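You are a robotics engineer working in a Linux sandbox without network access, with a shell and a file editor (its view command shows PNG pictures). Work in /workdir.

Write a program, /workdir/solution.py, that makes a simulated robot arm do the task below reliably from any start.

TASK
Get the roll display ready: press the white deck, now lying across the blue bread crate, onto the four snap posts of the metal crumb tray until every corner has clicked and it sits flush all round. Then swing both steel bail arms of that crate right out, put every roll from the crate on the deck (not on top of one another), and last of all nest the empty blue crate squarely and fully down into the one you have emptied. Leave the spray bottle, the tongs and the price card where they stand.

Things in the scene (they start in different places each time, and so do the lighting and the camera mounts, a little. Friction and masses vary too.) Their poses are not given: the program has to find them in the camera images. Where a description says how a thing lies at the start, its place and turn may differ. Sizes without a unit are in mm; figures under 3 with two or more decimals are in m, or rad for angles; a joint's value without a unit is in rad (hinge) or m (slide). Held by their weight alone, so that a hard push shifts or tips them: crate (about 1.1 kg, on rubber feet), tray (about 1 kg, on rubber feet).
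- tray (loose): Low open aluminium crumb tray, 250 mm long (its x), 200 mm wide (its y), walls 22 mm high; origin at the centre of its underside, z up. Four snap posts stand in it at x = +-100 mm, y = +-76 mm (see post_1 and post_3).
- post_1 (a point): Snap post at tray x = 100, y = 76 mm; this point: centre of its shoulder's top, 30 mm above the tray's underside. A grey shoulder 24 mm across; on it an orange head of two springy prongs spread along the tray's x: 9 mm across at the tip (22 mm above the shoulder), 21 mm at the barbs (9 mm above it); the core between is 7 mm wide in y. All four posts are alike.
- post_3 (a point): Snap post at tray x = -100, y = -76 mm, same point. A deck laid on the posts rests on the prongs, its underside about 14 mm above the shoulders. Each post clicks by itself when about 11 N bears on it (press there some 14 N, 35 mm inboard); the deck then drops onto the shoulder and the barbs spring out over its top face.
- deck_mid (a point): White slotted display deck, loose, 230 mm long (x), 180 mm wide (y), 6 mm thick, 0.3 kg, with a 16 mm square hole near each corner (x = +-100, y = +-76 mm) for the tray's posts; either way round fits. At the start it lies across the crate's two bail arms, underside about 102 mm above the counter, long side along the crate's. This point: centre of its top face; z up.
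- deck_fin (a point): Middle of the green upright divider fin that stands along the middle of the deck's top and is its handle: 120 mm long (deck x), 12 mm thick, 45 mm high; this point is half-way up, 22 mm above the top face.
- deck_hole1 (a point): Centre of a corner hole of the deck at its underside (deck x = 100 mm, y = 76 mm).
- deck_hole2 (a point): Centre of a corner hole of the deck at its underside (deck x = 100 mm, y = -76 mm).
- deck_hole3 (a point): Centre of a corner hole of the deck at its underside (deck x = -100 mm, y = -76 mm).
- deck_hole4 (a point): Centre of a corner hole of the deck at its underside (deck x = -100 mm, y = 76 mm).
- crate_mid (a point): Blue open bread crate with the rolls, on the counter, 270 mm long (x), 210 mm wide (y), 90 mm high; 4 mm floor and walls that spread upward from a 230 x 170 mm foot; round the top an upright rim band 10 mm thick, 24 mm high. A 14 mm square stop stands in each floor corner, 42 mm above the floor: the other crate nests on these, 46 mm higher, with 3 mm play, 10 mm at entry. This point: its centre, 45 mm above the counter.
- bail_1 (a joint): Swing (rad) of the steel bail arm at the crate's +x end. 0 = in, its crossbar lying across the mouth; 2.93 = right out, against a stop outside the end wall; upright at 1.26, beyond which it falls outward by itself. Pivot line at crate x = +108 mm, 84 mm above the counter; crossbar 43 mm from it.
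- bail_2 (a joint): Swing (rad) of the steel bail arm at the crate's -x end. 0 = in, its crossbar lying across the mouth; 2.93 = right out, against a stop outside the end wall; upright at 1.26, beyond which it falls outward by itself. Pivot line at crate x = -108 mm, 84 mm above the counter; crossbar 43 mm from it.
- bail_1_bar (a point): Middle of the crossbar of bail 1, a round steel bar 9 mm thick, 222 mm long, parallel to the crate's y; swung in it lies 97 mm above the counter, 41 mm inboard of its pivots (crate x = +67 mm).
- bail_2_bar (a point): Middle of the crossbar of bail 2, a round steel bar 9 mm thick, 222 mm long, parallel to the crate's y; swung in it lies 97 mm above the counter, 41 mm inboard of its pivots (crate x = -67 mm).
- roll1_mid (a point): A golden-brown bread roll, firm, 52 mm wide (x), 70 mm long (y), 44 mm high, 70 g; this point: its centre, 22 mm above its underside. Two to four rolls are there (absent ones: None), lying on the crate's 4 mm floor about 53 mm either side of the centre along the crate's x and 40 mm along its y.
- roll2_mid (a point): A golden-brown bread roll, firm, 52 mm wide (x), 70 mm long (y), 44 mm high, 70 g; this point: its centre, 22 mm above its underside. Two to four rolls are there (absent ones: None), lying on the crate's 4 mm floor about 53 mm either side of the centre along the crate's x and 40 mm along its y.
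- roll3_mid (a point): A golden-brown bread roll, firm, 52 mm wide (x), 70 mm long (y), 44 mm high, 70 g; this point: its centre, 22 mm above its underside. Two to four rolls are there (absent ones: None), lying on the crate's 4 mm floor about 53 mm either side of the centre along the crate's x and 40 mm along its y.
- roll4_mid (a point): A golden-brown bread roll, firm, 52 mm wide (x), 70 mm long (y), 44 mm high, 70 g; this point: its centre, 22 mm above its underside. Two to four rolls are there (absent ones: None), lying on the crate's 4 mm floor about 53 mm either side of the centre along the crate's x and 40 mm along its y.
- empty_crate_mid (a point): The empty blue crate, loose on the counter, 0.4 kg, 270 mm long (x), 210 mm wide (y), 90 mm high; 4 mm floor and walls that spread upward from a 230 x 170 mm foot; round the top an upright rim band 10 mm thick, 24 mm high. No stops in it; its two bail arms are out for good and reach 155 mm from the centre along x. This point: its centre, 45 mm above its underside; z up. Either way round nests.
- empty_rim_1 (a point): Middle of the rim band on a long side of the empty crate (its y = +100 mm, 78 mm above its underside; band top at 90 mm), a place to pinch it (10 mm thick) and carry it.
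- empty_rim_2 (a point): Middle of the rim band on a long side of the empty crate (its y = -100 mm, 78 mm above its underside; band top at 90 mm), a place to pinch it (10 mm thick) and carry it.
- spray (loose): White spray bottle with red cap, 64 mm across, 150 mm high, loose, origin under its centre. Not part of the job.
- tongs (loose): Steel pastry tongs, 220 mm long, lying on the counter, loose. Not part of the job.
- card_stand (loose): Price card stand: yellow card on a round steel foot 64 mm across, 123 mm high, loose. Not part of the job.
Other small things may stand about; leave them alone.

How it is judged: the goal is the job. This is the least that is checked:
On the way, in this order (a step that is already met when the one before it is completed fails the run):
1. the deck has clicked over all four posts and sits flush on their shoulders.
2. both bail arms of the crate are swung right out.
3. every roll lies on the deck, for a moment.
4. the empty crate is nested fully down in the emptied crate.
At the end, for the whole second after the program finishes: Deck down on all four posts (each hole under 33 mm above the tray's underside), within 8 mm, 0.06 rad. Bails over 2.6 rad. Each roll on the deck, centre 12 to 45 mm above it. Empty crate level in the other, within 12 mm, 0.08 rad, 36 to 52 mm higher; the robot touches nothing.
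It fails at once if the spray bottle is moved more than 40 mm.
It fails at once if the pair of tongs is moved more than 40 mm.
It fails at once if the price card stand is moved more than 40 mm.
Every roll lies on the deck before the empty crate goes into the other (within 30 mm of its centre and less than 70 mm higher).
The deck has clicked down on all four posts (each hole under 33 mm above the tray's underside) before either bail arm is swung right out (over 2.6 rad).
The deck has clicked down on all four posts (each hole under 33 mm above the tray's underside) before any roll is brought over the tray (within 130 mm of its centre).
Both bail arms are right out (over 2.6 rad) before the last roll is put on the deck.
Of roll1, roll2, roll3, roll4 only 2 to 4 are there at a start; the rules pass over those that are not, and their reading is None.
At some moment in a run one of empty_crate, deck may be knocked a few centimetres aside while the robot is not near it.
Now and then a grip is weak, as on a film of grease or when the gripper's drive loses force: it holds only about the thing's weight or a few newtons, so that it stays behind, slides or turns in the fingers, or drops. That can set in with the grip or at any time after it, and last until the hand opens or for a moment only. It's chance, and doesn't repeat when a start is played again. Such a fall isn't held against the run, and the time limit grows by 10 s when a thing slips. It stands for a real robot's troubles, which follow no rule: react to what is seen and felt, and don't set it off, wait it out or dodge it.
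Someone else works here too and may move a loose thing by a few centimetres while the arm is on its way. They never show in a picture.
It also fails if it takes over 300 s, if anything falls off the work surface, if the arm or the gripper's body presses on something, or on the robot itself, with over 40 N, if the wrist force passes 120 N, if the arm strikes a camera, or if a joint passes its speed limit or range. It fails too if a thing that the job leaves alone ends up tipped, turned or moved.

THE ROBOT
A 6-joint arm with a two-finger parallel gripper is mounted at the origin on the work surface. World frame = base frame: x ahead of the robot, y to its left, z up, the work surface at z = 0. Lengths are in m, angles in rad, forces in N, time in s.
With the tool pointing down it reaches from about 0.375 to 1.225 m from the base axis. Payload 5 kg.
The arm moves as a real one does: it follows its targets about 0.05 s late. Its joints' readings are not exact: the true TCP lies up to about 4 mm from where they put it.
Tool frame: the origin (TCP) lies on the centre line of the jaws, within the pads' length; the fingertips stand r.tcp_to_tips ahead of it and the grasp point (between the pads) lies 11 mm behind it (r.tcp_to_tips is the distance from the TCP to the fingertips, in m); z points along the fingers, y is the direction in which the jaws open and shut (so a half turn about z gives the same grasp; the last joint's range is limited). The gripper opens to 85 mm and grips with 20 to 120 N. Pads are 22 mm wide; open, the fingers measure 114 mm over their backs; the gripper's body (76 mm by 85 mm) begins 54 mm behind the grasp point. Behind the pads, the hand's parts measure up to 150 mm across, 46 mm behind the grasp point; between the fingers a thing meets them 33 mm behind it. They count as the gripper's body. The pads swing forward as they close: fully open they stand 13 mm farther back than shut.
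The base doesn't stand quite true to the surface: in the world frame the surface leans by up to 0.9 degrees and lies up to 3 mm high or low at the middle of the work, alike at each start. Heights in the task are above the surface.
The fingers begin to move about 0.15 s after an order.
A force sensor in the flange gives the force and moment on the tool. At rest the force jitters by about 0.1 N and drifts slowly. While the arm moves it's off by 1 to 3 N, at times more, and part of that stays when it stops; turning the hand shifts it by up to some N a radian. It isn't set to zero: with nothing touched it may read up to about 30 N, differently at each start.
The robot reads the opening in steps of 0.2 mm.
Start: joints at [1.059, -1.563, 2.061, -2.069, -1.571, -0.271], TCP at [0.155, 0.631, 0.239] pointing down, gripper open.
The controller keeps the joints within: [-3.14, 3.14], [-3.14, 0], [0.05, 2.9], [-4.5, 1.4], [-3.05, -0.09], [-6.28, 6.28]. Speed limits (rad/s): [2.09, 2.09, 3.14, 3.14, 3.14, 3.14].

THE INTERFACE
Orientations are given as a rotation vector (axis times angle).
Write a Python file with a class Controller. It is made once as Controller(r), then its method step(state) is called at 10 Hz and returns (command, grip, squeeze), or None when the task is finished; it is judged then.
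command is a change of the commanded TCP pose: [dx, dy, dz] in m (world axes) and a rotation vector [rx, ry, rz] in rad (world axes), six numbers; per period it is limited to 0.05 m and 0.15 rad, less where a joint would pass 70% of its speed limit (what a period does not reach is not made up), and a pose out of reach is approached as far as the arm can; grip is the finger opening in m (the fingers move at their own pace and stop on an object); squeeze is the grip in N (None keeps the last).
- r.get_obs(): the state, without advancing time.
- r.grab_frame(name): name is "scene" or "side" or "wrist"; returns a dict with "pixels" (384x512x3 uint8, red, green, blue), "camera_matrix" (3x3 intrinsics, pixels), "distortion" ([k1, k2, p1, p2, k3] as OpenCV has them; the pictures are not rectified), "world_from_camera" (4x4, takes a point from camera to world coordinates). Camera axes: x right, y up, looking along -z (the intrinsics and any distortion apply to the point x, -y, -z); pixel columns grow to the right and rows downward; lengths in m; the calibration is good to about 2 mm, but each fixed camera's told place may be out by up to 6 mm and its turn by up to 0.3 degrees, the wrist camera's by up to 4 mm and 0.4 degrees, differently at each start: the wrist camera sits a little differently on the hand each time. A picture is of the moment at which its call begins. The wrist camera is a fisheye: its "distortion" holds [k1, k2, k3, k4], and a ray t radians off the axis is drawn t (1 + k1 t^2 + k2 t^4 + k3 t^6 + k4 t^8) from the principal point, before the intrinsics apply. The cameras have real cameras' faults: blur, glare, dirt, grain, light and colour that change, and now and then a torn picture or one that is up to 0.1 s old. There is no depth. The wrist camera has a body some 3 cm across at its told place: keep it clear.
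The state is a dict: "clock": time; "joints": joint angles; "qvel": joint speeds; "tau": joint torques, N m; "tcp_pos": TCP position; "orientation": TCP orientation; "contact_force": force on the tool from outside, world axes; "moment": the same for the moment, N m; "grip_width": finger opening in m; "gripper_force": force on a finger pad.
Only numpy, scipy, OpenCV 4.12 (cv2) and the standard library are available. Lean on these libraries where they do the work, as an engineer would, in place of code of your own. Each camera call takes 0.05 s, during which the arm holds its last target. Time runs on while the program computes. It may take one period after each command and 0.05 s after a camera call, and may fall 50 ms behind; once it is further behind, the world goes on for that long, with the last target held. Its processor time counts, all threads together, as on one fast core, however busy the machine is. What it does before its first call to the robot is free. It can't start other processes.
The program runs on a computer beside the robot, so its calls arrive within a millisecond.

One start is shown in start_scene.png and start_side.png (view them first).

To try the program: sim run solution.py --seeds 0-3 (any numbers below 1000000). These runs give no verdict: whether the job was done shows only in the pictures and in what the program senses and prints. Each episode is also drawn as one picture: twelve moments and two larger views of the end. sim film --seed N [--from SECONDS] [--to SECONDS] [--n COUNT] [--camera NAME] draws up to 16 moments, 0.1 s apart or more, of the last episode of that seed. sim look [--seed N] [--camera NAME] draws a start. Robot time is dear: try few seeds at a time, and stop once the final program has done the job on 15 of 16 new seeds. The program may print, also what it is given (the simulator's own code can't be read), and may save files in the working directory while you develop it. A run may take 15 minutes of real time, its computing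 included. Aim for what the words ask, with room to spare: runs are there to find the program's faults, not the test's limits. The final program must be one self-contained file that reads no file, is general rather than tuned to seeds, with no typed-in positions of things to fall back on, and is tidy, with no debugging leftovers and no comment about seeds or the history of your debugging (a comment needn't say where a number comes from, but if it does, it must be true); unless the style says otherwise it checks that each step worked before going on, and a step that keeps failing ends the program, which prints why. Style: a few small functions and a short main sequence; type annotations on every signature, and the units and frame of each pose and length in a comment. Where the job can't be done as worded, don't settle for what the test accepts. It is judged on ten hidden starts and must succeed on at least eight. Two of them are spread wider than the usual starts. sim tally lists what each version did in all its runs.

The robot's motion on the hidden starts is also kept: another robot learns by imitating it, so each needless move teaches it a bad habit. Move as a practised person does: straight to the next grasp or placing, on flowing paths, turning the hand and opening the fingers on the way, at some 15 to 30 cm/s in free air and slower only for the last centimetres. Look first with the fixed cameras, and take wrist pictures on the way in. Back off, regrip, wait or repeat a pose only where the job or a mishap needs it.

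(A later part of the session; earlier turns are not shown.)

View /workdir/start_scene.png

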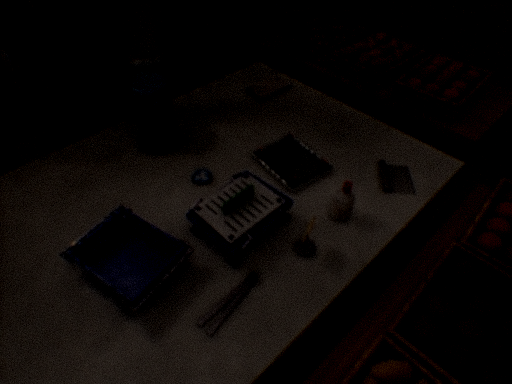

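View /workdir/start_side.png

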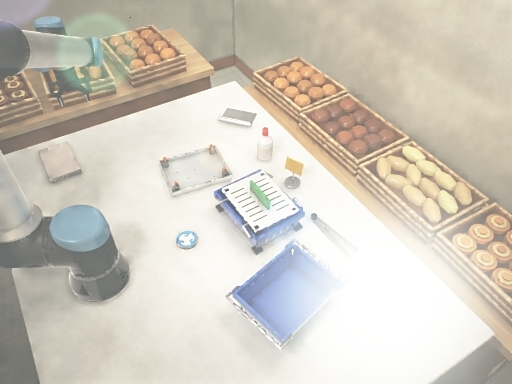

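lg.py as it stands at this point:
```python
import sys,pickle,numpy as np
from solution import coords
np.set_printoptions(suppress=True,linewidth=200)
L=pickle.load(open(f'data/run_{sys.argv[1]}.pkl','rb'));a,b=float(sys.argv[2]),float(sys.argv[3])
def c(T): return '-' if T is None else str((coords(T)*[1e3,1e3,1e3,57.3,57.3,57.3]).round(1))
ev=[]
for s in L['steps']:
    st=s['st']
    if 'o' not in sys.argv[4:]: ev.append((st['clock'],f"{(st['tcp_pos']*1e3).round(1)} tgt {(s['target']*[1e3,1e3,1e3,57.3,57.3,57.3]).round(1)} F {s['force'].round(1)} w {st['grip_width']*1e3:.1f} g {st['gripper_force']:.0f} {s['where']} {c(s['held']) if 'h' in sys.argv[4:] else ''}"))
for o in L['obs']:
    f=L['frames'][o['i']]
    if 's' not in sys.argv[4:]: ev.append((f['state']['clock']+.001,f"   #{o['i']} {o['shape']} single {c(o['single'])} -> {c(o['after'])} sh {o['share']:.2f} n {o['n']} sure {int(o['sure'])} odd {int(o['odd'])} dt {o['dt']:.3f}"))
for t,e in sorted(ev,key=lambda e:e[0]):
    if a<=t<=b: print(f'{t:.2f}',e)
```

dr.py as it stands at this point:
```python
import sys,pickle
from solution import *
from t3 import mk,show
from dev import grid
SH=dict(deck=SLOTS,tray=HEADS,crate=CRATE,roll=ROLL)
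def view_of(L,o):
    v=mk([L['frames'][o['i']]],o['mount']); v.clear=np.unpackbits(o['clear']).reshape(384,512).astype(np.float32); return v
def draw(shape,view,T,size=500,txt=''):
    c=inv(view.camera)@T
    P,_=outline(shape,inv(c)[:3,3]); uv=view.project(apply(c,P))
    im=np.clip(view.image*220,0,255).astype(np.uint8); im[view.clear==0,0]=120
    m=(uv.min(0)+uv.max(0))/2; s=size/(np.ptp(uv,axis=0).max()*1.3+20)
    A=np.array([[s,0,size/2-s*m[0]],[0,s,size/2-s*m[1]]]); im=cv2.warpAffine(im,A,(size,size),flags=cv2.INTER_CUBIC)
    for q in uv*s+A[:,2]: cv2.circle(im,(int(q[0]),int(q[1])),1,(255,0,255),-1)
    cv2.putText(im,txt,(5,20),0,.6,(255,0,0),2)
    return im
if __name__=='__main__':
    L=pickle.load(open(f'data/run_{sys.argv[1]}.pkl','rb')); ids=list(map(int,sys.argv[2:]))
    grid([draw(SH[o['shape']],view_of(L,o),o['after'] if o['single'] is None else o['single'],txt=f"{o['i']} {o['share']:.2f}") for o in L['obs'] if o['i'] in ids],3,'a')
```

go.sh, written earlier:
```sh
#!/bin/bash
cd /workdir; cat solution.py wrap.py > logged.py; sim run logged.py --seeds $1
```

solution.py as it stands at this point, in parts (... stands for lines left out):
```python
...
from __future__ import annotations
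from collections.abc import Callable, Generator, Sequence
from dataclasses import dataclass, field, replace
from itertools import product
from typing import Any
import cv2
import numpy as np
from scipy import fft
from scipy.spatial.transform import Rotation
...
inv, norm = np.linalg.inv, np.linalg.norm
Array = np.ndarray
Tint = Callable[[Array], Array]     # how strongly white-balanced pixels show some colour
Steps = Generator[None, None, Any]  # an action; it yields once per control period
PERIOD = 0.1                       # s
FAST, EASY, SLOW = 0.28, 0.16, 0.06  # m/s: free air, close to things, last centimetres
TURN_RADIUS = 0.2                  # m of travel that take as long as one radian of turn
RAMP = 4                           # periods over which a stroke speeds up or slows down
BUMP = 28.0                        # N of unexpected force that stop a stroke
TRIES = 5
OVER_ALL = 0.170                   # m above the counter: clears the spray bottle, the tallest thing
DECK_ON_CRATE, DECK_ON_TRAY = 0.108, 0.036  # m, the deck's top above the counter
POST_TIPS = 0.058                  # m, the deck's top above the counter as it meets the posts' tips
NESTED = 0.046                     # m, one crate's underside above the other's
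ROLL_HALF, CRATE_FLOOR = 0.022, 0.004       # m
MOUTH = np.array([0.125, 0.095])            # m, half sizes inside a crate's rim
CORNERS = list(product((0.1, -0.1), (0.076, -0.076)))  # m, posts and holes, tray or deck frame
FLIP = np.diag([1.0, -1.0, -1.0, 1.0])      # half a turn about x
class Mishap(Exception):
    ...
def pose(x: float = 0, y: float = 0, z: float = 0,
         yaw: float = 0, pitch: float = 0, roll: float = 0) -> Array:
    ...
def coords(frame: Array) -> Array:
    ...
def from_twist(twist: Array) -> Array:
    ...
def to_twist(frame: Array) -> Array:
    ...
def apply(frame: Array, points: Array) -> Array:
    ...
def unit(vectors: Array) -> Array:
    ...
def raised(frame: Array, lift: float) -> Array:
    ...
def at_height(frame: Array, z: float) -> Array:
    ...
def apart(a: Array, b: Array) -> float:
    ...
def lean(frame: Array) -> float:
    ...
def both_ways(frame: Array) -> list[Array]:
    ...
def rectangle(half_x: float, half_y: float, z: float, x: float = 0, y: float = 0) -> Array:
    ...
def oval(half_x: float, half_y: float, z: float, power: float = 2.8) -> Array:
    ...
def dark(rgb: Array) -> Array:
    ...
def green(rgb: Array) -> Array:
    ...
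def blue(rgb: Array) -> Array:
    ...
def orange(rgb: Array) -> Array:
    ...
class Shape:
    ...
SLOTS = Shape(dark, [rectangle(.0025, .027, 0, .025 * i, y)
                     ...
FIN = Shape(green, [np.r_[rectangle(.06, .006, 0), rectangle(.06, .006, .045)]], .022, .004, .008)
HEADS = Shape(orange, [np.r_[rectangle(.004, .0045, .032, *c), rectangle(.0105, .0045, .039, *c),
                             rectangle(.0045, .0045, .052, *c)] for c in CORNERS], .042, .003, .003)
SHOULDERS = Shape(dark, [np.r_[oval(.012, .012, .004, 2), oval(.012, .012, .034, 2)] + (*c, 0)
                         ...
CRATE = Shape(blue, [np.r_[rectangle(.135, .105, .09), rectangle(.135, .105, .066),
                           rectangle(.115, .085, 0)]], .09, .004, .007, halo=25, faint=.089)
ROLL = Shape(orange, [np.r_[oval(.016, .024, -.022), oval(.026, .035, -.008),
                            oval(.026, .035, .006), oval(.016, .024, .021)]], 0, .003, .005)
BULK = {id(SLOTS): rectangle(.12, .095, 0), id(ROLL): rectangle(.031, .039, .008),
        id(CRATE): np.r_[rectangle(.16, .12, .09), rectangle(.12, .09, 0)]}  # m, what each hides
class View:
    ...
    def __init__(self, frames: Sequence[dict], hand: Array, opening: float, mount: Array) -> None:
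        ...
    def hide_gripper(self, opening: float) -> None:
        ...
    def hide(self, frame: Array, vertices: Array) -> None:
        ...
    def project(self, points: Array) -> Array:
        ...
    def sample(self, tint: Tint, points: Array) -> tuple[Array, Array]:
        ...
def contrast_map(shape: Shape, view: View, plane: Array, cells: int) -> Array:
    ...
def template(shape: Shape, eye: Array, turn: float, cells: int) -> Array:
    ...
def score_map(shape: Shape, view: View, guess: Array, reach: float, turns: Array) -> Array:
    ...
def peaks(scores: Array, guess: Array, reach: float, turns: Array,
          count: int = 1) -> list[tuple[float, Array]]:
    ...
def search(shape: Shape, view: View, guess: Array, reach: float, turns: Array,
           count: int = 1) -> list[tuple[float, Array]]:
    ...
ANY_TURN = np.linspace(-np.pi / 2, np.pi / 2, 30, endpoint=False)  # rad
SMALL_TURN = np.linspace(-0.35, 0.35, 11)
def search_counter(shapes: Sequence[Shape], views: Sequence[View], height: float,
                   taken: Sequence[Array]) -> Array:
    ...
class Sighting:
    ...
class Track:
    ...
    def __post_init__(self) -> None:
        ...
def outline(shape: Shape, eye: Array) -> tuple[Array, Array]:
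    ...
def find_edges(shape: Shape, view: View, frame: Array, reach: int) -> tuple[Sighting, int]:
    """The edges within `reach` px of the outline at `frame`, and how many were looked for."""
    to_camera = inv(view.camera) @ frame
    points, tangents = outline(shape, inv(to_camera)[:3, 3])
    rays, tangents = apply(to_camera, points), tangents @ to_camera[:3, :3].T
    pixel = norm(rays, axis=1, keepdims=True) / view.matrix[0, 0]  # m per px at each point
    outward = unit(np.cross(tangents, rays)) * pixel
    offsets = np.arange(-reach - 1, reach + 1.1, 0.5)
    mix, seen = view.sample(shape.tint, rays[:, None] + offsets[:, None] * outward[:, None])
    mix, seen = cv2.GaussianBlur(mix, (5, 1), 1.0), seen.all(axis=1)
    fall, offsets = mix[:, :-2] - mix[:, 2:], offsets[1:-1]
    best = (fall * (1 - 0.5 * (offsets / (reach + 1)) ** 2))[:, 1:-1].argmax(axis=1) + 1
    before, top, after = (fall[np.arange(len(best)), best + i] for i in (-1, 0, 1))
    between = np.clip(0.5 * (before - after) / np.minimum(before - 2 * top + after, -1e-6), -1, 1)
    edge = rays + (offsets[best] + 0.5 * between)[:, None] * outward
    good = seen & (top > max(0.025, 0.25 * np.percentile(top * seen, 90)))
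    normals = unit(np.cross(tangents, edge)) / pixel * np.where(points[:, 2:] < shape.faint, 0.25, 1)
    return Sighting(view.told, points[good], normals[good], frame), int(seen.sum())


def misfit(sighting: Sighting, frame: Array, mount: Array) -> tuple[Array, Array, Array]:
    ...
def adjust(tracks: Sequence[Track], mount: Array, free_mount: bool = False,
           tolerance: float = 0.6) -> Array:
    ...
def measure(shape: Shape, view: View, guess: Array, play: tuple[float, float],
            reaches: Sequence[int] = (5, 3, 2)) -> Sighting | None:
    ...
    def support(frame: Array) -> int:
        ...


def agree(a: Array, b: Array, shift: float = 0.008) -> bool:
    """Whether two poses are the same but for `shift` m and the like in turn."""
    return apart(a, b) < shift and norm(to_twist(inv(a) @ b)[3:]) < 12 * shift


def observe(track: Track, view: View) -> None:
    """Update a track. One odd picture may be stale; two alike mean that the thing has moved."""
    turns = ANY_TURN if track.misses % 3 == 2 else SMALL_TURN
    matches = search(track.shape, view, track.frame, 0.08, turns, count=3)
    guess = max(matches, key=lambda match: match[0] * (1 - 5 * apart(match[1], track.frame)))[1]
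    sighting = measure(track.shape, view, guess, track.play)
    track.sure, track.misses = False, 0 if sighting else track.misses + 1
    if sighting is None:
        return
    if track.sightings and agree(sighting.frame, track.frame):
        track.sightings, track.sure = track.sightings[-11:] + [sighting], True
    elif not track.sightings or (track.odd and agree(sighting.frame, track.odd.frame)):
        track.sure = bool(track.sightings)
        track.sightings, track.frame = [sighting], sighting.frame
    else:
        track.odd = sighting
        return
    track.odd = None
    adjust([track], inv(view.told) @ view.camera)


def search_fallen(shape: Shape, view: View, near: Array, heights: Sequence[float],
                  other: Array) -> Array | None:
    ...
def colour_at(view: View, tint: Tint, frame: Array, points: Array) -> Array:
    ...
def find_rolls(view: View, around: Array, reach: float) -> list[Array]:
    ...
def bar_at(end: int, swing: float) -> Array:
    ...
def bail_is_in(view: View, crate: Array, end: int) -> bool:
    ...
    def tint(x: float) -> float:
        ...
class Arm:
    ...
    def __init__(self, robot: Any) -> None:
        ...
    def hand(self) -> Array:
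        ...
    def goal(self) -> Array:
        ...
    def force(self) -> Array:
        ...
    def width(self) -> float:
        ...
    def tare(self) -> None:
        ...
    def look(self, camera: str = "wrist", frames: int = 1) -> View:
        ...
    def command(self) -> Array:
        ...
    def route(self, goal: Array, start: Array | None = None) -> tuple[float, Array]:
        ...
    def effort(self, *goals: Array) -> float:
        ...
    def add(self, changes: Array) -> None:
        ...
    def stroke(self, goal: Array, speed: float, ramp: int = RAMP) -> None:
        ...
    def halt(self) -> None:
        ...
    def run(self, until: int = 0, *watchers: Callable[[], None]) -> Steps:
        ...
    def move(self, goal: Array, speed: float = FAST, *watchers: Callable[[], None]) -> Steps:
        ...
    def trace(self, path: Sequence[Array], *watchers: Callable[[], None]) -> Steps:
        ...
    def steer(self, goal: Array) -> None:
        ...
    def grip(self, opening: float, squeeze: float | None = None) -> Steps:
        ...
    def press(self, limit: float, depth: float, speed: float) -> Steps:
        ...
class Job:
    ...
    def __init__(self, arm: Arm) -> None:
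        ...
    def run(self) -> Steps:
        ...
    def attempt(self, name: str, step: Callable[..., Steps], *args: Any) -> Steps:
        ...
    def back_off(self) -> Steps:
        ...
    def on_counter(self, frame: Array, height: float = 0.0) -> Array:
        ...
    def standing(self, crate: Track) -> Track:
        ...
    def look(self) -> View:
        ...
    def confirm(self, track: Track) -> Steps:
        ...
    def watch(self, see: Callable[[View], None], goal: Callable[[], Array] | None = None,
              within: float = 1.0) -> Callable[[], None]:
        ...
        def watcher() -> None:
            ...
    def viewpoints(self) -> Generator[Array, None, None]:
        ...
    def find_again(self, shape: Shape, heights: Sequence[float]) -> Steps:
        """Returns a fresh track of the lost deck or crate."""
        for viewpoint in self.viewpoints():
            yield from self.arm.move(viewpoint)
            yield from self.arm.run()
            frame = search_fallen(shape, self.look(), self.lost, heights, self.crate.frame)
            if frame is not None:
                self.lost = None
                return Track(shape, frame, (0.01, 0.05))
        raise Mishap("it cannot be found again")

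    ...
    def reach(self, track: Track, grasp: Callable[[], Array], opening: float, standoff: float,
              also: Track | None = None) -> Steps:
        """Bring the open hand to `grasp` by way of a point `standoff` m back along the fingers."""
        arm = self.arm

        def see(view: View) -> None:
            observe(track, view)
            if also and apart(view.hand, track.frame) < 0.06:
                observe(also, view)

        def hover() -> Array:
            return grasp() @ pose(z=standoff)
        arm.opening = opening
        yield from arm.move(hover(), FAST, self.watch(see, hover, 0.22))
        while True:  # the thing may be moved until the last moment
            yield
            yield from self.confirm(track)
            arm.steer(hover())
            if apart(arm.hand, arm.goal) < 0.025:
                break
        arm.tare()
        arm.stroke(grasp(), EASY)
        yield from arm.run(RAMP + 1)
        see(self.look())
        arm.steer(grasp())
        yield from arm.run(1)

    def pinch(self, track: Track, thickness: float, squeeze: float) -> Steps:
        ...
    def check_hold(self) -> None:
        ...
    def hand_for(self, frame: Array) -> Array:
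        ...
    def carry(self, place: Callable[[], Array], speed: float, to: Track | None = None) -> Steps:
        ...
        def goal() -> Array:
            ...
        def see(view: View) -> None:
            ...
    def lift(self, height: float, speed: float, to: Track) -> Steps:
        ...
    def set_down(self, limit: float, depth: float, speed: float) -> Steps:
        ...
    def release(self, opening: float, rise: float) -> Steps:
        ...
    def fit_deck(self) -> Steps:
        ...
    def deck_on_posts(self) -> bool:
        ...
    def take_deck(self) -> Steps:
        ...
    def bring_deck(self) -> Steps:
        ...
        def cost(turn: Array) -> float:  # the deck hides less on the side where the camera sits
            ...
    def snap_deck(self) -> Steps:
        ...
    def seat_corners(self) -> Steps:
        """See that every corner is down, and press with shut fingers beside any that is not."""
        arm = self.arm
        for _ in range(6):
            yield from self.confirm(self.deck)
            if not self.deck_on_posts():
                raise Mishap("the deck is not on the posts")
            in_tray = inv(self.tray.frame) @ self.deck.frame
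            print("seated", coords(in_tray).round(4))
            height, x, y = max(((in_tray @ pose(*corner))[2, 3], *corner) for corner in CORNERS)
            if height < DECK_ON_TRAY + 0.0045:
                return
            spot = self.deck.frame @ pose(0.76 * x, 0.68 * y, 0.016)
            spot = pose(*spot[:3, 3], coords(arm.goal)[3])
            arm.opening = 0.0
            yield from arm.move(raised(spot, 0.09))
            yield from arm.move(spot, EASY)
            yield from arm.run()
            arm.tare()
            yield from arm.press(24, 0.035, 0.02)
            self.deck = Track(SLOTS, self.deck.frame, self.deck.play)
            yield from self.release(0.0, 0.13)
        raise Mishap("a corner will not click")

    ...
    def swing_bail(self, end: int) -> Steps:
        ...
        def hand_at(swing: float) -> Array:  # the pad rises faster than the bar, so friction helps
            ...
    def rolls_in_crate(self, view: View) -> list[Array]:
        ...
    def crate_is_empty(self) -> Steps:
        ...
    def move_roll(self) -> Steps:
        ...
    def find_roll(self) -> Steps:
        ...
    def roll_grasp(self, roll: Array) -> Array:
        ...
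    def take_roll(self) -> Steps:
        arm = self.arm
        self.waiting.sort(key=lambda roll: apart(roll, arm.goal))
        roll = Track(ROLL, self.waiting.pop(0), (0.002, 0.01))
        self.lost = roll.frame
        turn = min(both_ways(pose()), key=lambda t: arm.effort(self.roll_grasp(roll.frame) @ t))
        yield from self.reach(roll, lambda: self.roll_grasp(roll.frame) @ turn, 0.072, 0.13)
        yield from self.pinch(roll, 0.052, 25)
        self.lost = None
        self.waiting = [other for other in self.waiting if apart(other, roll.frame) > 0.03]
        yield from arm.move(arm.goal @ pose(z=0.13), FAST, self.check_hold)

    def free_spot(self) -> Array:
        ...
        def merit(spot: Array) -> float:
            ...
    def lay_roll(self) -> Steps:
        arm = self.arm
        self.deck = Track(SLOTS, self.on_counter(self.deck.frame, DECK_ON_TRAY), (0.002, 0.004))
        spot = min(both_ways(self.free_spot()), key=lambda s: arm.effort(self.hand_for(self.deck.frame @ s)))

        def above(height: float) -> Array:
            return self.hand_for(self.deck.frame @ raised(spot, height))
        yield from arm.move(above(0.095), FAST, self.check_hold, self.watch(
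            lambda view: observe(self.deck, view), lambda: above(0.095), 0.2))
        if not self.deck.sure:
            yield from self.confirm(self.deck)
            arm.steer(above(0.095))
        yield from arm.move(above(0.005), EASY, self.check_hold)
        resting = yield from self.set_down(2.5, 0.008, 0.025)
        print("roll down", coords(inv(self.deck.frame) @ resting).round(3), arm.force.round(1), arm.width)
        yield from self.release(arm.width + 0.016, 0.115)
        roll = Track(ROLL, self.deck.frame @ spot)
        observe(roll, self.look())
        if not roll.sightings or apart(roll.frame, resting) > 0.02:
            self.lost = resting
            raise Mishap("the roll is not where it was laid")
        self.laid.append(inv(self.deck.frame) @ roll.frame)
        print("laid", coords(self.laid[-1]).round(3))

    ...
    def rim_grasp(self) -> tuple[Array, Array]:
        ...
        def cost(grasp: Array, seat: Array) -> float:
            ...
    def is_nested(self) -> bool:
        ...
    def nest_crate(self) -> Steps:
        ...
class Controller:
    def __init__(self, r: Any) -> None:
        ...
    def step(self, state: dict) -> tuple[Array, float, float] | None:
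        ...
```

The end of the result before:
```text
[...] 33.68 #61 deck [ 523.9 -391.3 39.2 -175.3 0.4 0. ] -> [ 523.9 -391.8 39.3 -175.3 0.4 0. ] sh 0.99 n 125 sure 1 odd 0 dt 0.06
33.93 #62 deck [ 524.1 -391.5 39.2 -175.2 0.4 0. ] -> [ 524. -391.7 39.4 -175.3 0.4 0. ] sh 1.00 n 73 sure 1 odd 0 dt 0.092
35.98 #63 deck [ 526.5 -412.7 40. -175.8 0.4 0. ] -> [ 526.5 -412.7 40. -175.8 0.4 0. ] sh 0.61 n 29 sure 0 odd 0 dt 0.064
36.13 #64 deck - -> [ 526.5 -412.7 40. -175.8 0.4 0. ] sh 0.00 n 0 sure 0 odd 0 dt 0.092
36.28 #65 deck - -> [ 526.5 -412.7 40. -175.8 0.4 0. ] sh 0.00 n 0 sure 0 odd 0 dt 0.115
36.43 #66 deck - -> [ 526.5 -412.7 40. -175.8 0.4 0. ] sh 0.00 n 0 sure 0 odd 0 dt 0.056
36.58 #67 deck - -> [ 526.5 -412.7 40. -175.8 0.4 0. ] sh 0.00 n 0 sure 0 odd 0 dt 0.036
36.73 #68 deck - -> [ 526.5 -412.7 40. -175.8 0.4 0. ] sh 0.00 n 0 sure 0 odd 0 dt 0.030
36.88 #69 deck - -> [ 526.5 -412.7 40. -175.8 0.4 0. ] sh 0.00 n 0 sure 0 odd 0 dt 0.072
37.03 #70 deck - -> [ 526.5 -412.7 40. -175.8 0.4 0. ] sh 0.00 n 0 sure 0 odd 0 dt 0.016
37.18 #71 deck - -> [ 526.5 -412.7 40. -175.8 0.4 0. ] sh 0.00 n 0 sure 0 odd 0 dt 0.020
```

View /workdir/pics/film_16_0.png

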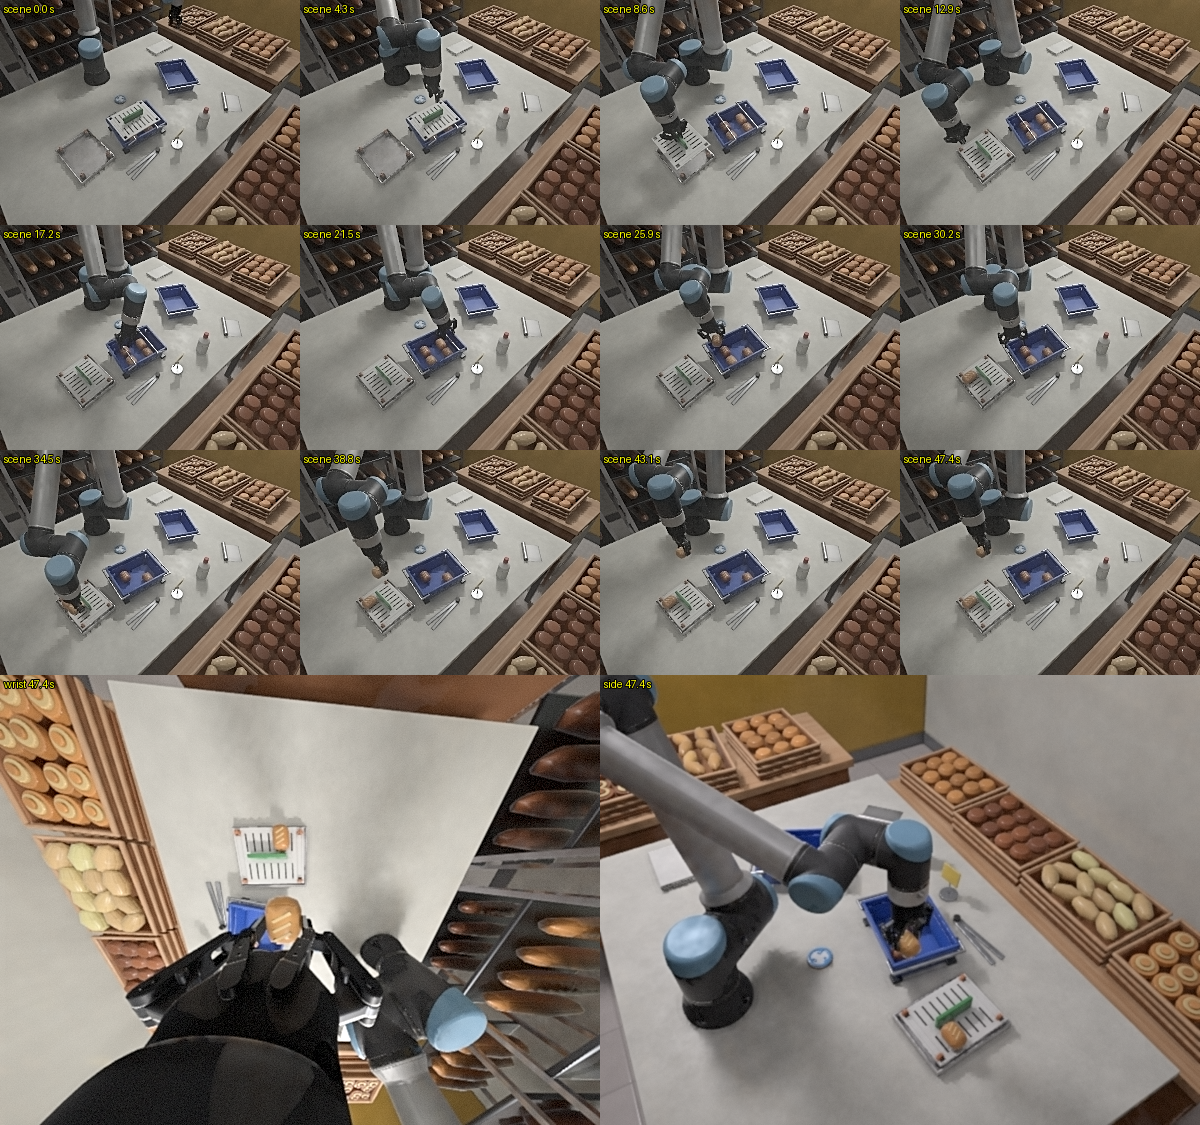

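```bash
cd /workdir; python3 lg.py 3c49 11 12.1 o; python3 lg.py 3c49 34.3 35.2 s | cut -c1-120; python3 dr.py 3c49 24 25 48 62 63 65; sim film --seed 0 --from 34.6 --to 35.1 --n 4 --camera side
```

View /workdir/pics/a.png

```text
11.83    #24 deck single [ 521.4 -391.9   46.4 -175.6   -3.4    0.6] -> [ 521.4 -391.9   46.4 -175.6   -3.4    0.6] sh 0.98 n 137 sure 0 odd 0 dt 0.076
11.98    #25 deck single [ 521.  -391.8   38.5 -175.5   -0.5    0.2] -> [ 521.4 -391.8   43.4 -175.5   -3.6    0.1] sh 1.00 n 151 sure 1 odd 0 dt 0.052
34.38 [ 570.8 -434.9  136. ] tgt [ 570.6 -437.3  115.6  -85.2   -0.1   -9.5] F [ 8.6  6.4 -1.7] w 51.7 g 16 move_roll/la
34.48 [ 570.7 -437.8  122.6] tgt [ 570.7 -437.3  100.6  -85.2   -0.1   -9.5] F [5.  6.1 1.1] w 51.5 g 33 move_roll/lay_r
34.58 [ 570.7 -437.4  107.4] tgt [ 570.8 -437.3   85.6  -85.2   -0.1   -9.5] F [4.7 5.5 0.4] w 51.5 g 33 move_roll/lay_r
34.67 [ 570.8 -437.3   92.3] tgt [ 570.9 -437.3   74.3  -85.2   -0.1   -9.5] F [4.6 6.5 1.2] w 51.5 g 33 move_roll/lay_r
34.77 [ 570.7 -437.1   79.1] tgt [ 571.  -437.3   66.8  -85.2   -0.1   -9.5] F [5.5 6.7 0.9] w 51.5 g 33 move_roll/lay_r
34.88 [ 570.8 -437.1   69.9] tgt [ 571.  -437.3   63.1  -85.2   -0.1   -9.5] F [4.8 7.5 0.8] w 51.5 g 33 move_roll/lay_r
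34.98 [ 571.1 -437.5   65. ] tgt [ 571.1 -437.5   68.7  -85.2   -0.1   -9.5] F [ 1.4  9.9 33.5] w 51.5 g 38 back_off 
35.08 [ 571.3 -437.7   66.6] tgt [ 571.1 -437.5   76.2  -85.2   -0.1   -9.5] F [ 5.1  6.1 -1. ] w 51.5 g 33 back_off 
35.17 [ 571.  -437.4   72.6] tgt [ 571.1 -437.5   87.5  -85.2   -0.1   -9.5] F [4.8 5.5 0. ] w 51.5 g 33 back_off 
picture: /workdir/pics/part_3_0.png
```

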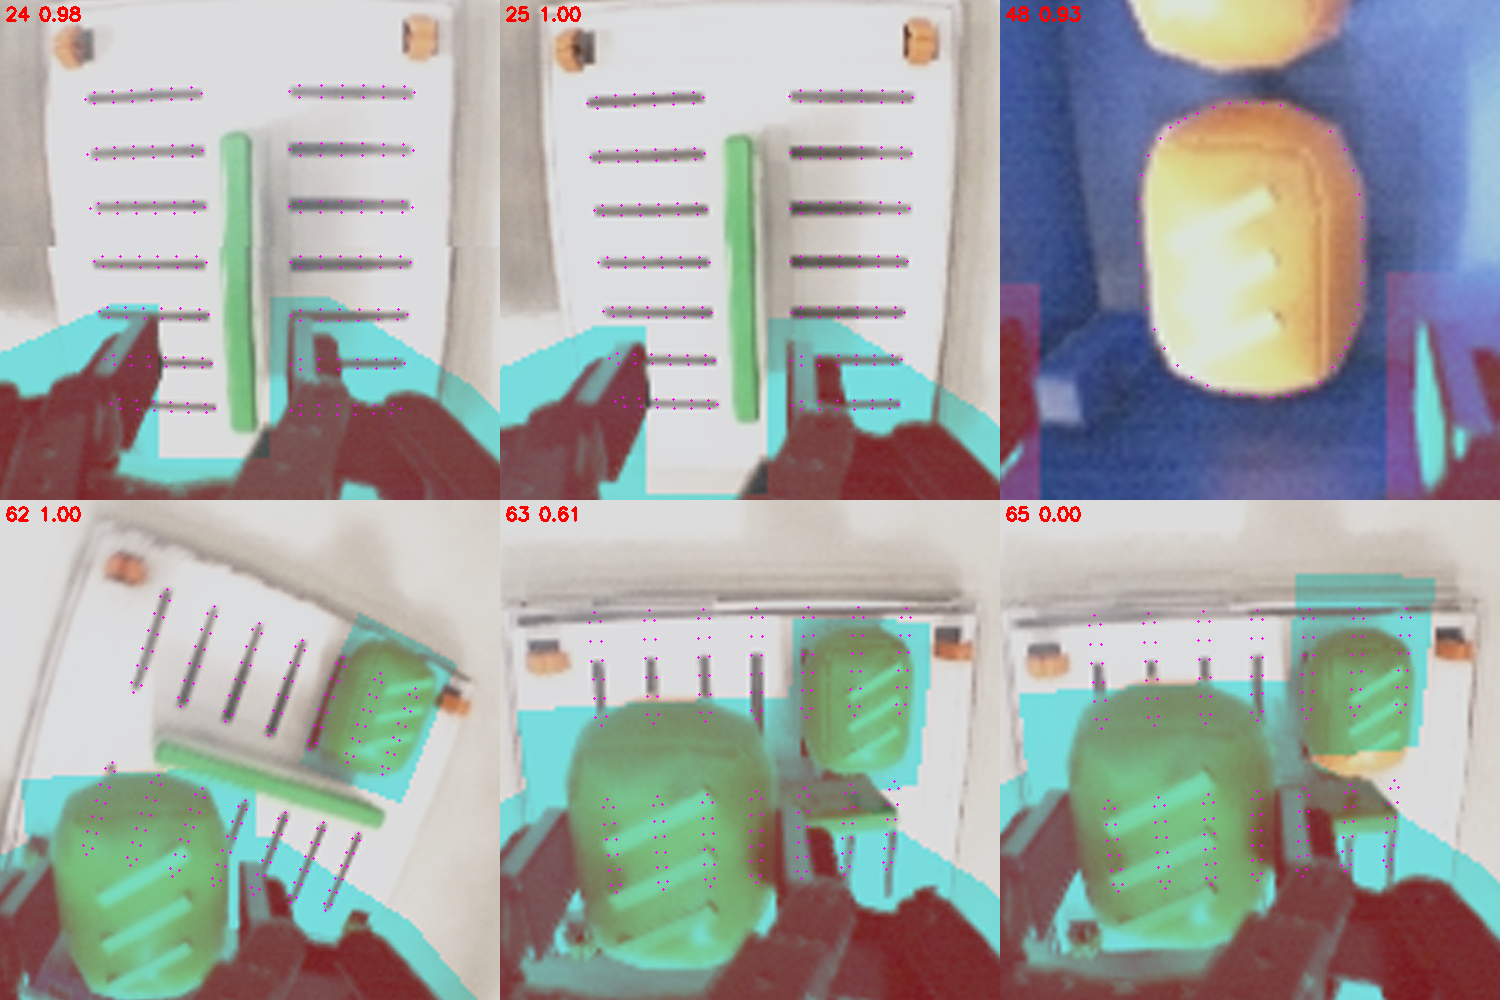

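```bash
cd /workdir; python3 lg.py 3c49 31.9 34.4 s | awk '{printf "%s w%s g%s | ", $1,$(NF-3),$(NF-1)}'; echo; python3 lg.py 3c49 17.3 18.9 s | cut -c1-110;  cat > ed.py <<'E'
s=open('/workdir/solution.py').read()
def rep(a,b):
    global s
    assert s.count(a)==1,(s.count(a),a)
    s=s.replace(a,b)
def between(a,b,new):
    global s
    i=s.index(a); j=s.index(b,i) if b else len(s)
    s=s[:i]+new+s[j:]
def save(): open('/workdir/solution.py','w').write(s)
E
python3 - <<'E'
from ed import *
between("def agree","def observe",'''def agree(a: Array, b: Array) -> bool:
    """Whether two poses are the same but for the errors of a good picture."""
    offset = inv(a) @ b
    return norm(offset[:3, 3]) < 0.008 and lean(offset) < 0.025 and abs(coords(offset)[3]) < 0.12


''')
rep("    good = seen & (top","    good = seen & (seen.mean() > 0.3) & (top")
rep("track.frame, 0.08, turns, count=3)","track.frame, 0.1 if track.misses else 0.05, turns, count=3)")
rep("""    elif not track.sightings or (track.odd and agree(sighting.frame, track.odd.frame)):
        track.sure = bool(track.sightings)
        track.sightings, track.frame = [sighting], sighting.frame
""","""    elif track.odd and agree(sighting.frame, track.odd.frame):
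        track.sightings, track.frame, track.sure = [track.odd, sighting], sighting.frame, True
    elif not track.sightings and (sighting.share > 0.8 or agree(sighting.frame, track.frame)):
        track.sightings, track.frame = [sighting], sighting.frame
""")
rep("""            yield from self.confirm(self.deck)
            if not self.deck_on_posts():
                raise Mishap("the deck is not on the posts")
            in_tray = inv(self.tray.frame) @ self.deck.frame
            print("seated", coords(in_tray).round(4))
            height, x, y = max(((in_tray @ pose(*corner))[2, 3], *corner) for corner in CORNERS)
            if height < DECK_ON_TRAY + 0.0045:
                return
""","""            yield from self.confirm(self.deck)
            if not self.deck_on_posts():
                raise Mishap("the deck is not on the posts")
            in_tray = inv(self.tray.frame) @ self.deck.frame
            print("seated", coords(in_tray).round(4))
            height, x, y = max(((in_tray @ pose(*corner))[2, 3], *corner) for corner in CORNERS)
            if height < DECK_ON_TRAY + 0.0045:
                return
""")
rep("self.watch(see, hover, 0.22))","self.watch(see, hover, 0.12 if track.shape is ROLL else 0.22))")
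rep("""        self.lost = None
        self.waiting = [other""","""        self.lost = None
        self.held.frame = inv(pose(z=-0.004, yaw=np.pi / 2) @ turn)  # the pads square it up
        self.waiting = [other""")
rep("(0.002, 0.01))\n        self.lost = roll","(0.001, 0.01))\n        self.lost = roll")
rep("""        if not self.deck.sure:
            yield from self.confirm(self.deck)
            arm.steer(above(0.095))
        yield from arm.move(above(0.005), EASY, self.check_hold)
        resting = yield from self.set_down(2.5, 0.008, 0.025)
""","""        yield from arm.move(above(0.011), EASY, self.check_hold)
        resting = yield from self.set_down(2.5, 0.012, 0.02)
""")
rep("lambda: above(0.095), 0.2))","lambda: above(0.095), 0.25))")
save()
E
time ./go.sh 0-1
```

```text
31.93 w72.0 g0 | 32.02 w66.2 g0 | 32.12 w55.6 g24 | 32.23 w55.3 g25 | 32.33 w55.3 g25 | 32.42 w55.3 g26 | 32.52 w55.3 g26 | 32.62 w55.3 g26 | 32.73 w55.3 g26 | 32.83 w55.3 g26 | 32.92 w55.3 g26 | 33.02 w55.3 g26 | 33.12 w55.3 g26 | 33.23 w55.3 g26 | 33.33 w55.3 g26 | 33.42 w55.3 g26 | 33.58 w55.3 g26 | 33.67 w55.3 g26 | 33.83 w55.3 g26 | 33.92 w55.3 g26 | 34.08 w55.3 g26 | 34.17 w55.3 g26 | 34.27 w55.3 g26 | 34.38 w51.7 g16 | 
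17.32 [ 558.2 -156.9  117.7] tgt [ 557.4 -162.9   97.7   -7.8   -0.6  -17. ] F [-0.2  0.9  1. ] w 40.0 g 0 swi
17.43 [ 557.7 -161.   104. ] tgt [ 557.1 -166.1   87.5   -7.8   -0.6  -17. ] F [-0.6  0.9 -0.1] w 40.0 g 0 swi
17.52 [ 557.1 -164.6   91.9] tgt [ 556.9 -168.2   80.7   -7.8   -0.6  -17. ] F [-0.3  1.8 -0.6] w 40.0 g 0 swi
17.62 [ 556.9 -167.2   83.5] tgt [ 556.8 -169.3   79.6   -7.8   -0.6  -17. ] F [-0.2  1.3 -0.4] w 40.0 g 0 swi
17.73 [ 556.6 -168.7   79.7] tgt [ 556.6 -169.9   86.2   -7.8   -0.6  -17. ] F [-0.7  1.6  0.1] w 40.0 g 0 swi
17.82 [ 556.4 -169.5   82.7] tgt [ 556.2 -172.1   96.3   -7.8   -0.6  -17. ] F [0.3 1.  0.2] w 40.0 g 0 swing_
17.93 [ 556.2 -171.    91.4] tgt [ 555.4 -177.2  108.1   -7.8   -0.6  -17. ] F [0.3 1.3 0.4] w 40.0 g 0 swing_
18.02 [ 555.7 -174.7  102.5] tgt [ 554.1 -185.7  119.2   -7.8   -0.6  -17. ] F [ 0.3  1.6 -1.2] w 40.0 g 1 swi
18.12 [ 554.6 -181.6  114. ] tgt [ 552.5 -196.7  127.    -7.8   -0.6  -17. ] F [ 0.   2.2 -1.6] w 40.0 g 1 swi
18.23 [ 553.3 -191.5  123.5] tgt [ 550.9 -208.6  130.4   -7.8   -0.6  -17. ] F [-0.4  0.7 -1.1] w 40.0 g 1 swi
18.32 [ 551.7 -203.1  129. ] tgt [ 549.4 -219.3  129.7   -7.8   -0.6  -17. ] F [-0.   2.1  1.7] w 40.0 g 1 swi
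18.43 [ 550.2 -214.5  130.3] tgt [ 548.3 -227.3  126.8   -7.8   -0.6  -17. ] F [-0.5  2.2  1.8] w 40.0 g 0 swi
18.52 [ 548.9 -223.8  128.3] tgt [ 547.7 -232.1  129.7   -7.8   -0.6  -17. ] F [0.1 1.2 1.3] w 40.0 g 0 swing_
18.62 [ 547.7 -229.8  128. ] tgt [ 547.5 -233.7  139.8   -7.8   -0.6  -17. ] F [-0.4  3.3 -3.6] w 40.0 g 1 swi
18.73 [ 547.1 -232.6  134.2] tgt [ 547.5 -233.7  151.    -7.8   -0.6  -17. ] F [-1.   1.2 -1.3] w 40.0 g 0 swi
18.82 [ 547.4 -233.7  145.7] tgt [ 548.4 -227.3  162.2   -7.8   -0.6  -16. ] F [-0.2  1.8  0.1] w 40.0 g 0 swi
seed 0: stopped at 64.40 s: the force at the wrist passed 120 N (64.4 s, 0.33 s of it while the program computed)
  peaks (forces smoothed over 0.04 s; joint_speed as a share of its limit): {'wrist_N': 120.38, 'joint_speed': 0.54}; upsets: ['empty_crate knocked at 52.8 s']
  printed:
    contact [ 2.0000e-04 -5.0000e-04  5.4400e-02  3.1416e+00  5.0000e-04  1.4000e-03] [-8.7 10.4 40.9]
    9.1 s, trying to fit the deck: the deck sits on the posts' tips
    contact [-2.0000e-04 -3.0000e-04  4.6600e-02  3.1415e+00 -2.0000e-04  7.0000e-04] [-6.3  1.8 18.8]
    pressed [ 3.0000e-04 -1.6000e-03  3.5200e-02 -3.1414e+00  2.5000e-03  4.3000e-03] [-8.4  9.3 56.1]
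    seated [-2.0000e-04 -1.6000e-03  3.6200e-02 -3.1404e+00 -0.0000e+00  3.7000e-03]
    roll down [ 0.044  0.049  0.028  3.142  0.    -0.   ] [-2.1  1.7 12.2] 0.05576
    laid [4.500e-02 4.800e-02 2.800e-02 3.138e+00 0.000e+00 1.000e-03]
    roll down [-4.400e-02  4.900e-02  2.500e-02 -3.142e+00 -1.000e-03 -1.000e-03] [-0.5  2.6 15.1] 0.05412
    laid [-0.046  0.05   0.021 -3.131  0.     0.   ]
    roll down [ 4.400e-02 -4.800e-02  2.600e-02 -3.142e+00 -1.000e-03 -1.000e-03] [ 0.8  1.5 13.9] 0.054939999999999996
    laid [ 0.041 -0.048  0.022  3.132  0.     0.   ]
    roll down [-0.044 -0.049  0.024 -3.142 -0.    -0.   ] [-2.4  2.7 16.3] 0.05617
    laid [-0.043 -0.046  0.022  3.126  0.     0.   ]
    nested? [ 4.6990e-01  2.2340e-01  1.8000e-03 -1.9549e+00  3.0000e-04  2.8000e-03]
    60.0 s, trying to nest the empty crate: the hand ran into something
    61.5 s, trying to nest the empty crate: the hand ran into something
    62.9 s, trying to nest the empty crate: the hand ran into something
    64.4 s, trying to nest the empty crate: the hand ran into something
seed 1: stopped at 48.43 s: the force at the wrist passed 120 N (48.43 s, 0.82 s of it while the program computed)
  peaks (forces smoothed over 0.04 s; joint_speed as a share of its limit): {'wrist_N': 123.37, 'joint_speed': 0.6}; upsets: ['deck knocked at 44.2 s']
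  printed:
    contact [-0.0007 -0.0002  0.0453 -0.0002  0.0003 -0.0006] [-7.9  2.7 19.2]
    pressed [-0.001  -0.001   0.0337  0.0001 -0.0019 -0.003 ] [-11.8  14.5  57.7]
    seated [-0.0012 -0.0015  0.0348  0.0004 -0.0016  0.0011]
    roll down [-4.400e-02 -5.000e-02  2.600e-02 -3.142e+00  1.000e-03  1.000e-03] [-1.4  1.  17.8] 0.05617
    laid [-0.046 -0.05   0.02  -3.134 -0.     0.   ]
    roll down [ 0.044 -0.049  0.023  0.    -0.001 -0.001] [-2.7  1.6 13. ] 0.053915
    laid [ 0.044 -0.049  0.02   0.023  0.    -0.   ]
    roll down [-0.044  0.049  0.023  0.    -0.001 -0.001] [ 0.7  1.  12.8] 0.055349999999999996
    laid [-0.041  0.05   0.019  0.011 -0.     0.   ]
    nested? [-4.976e-01 -4.830e-02  1.300e-03  2.754e-01 -7.000e-04 -2.000e-04]
seed 0 drawn, picture: /workdir/pics/film_18_0.png
seed 1 drawn, picture: /workdir/pics/film_18_1.png
2 run

real	4m15.904s
user	0m0.068s
sys	0m0.029s
```

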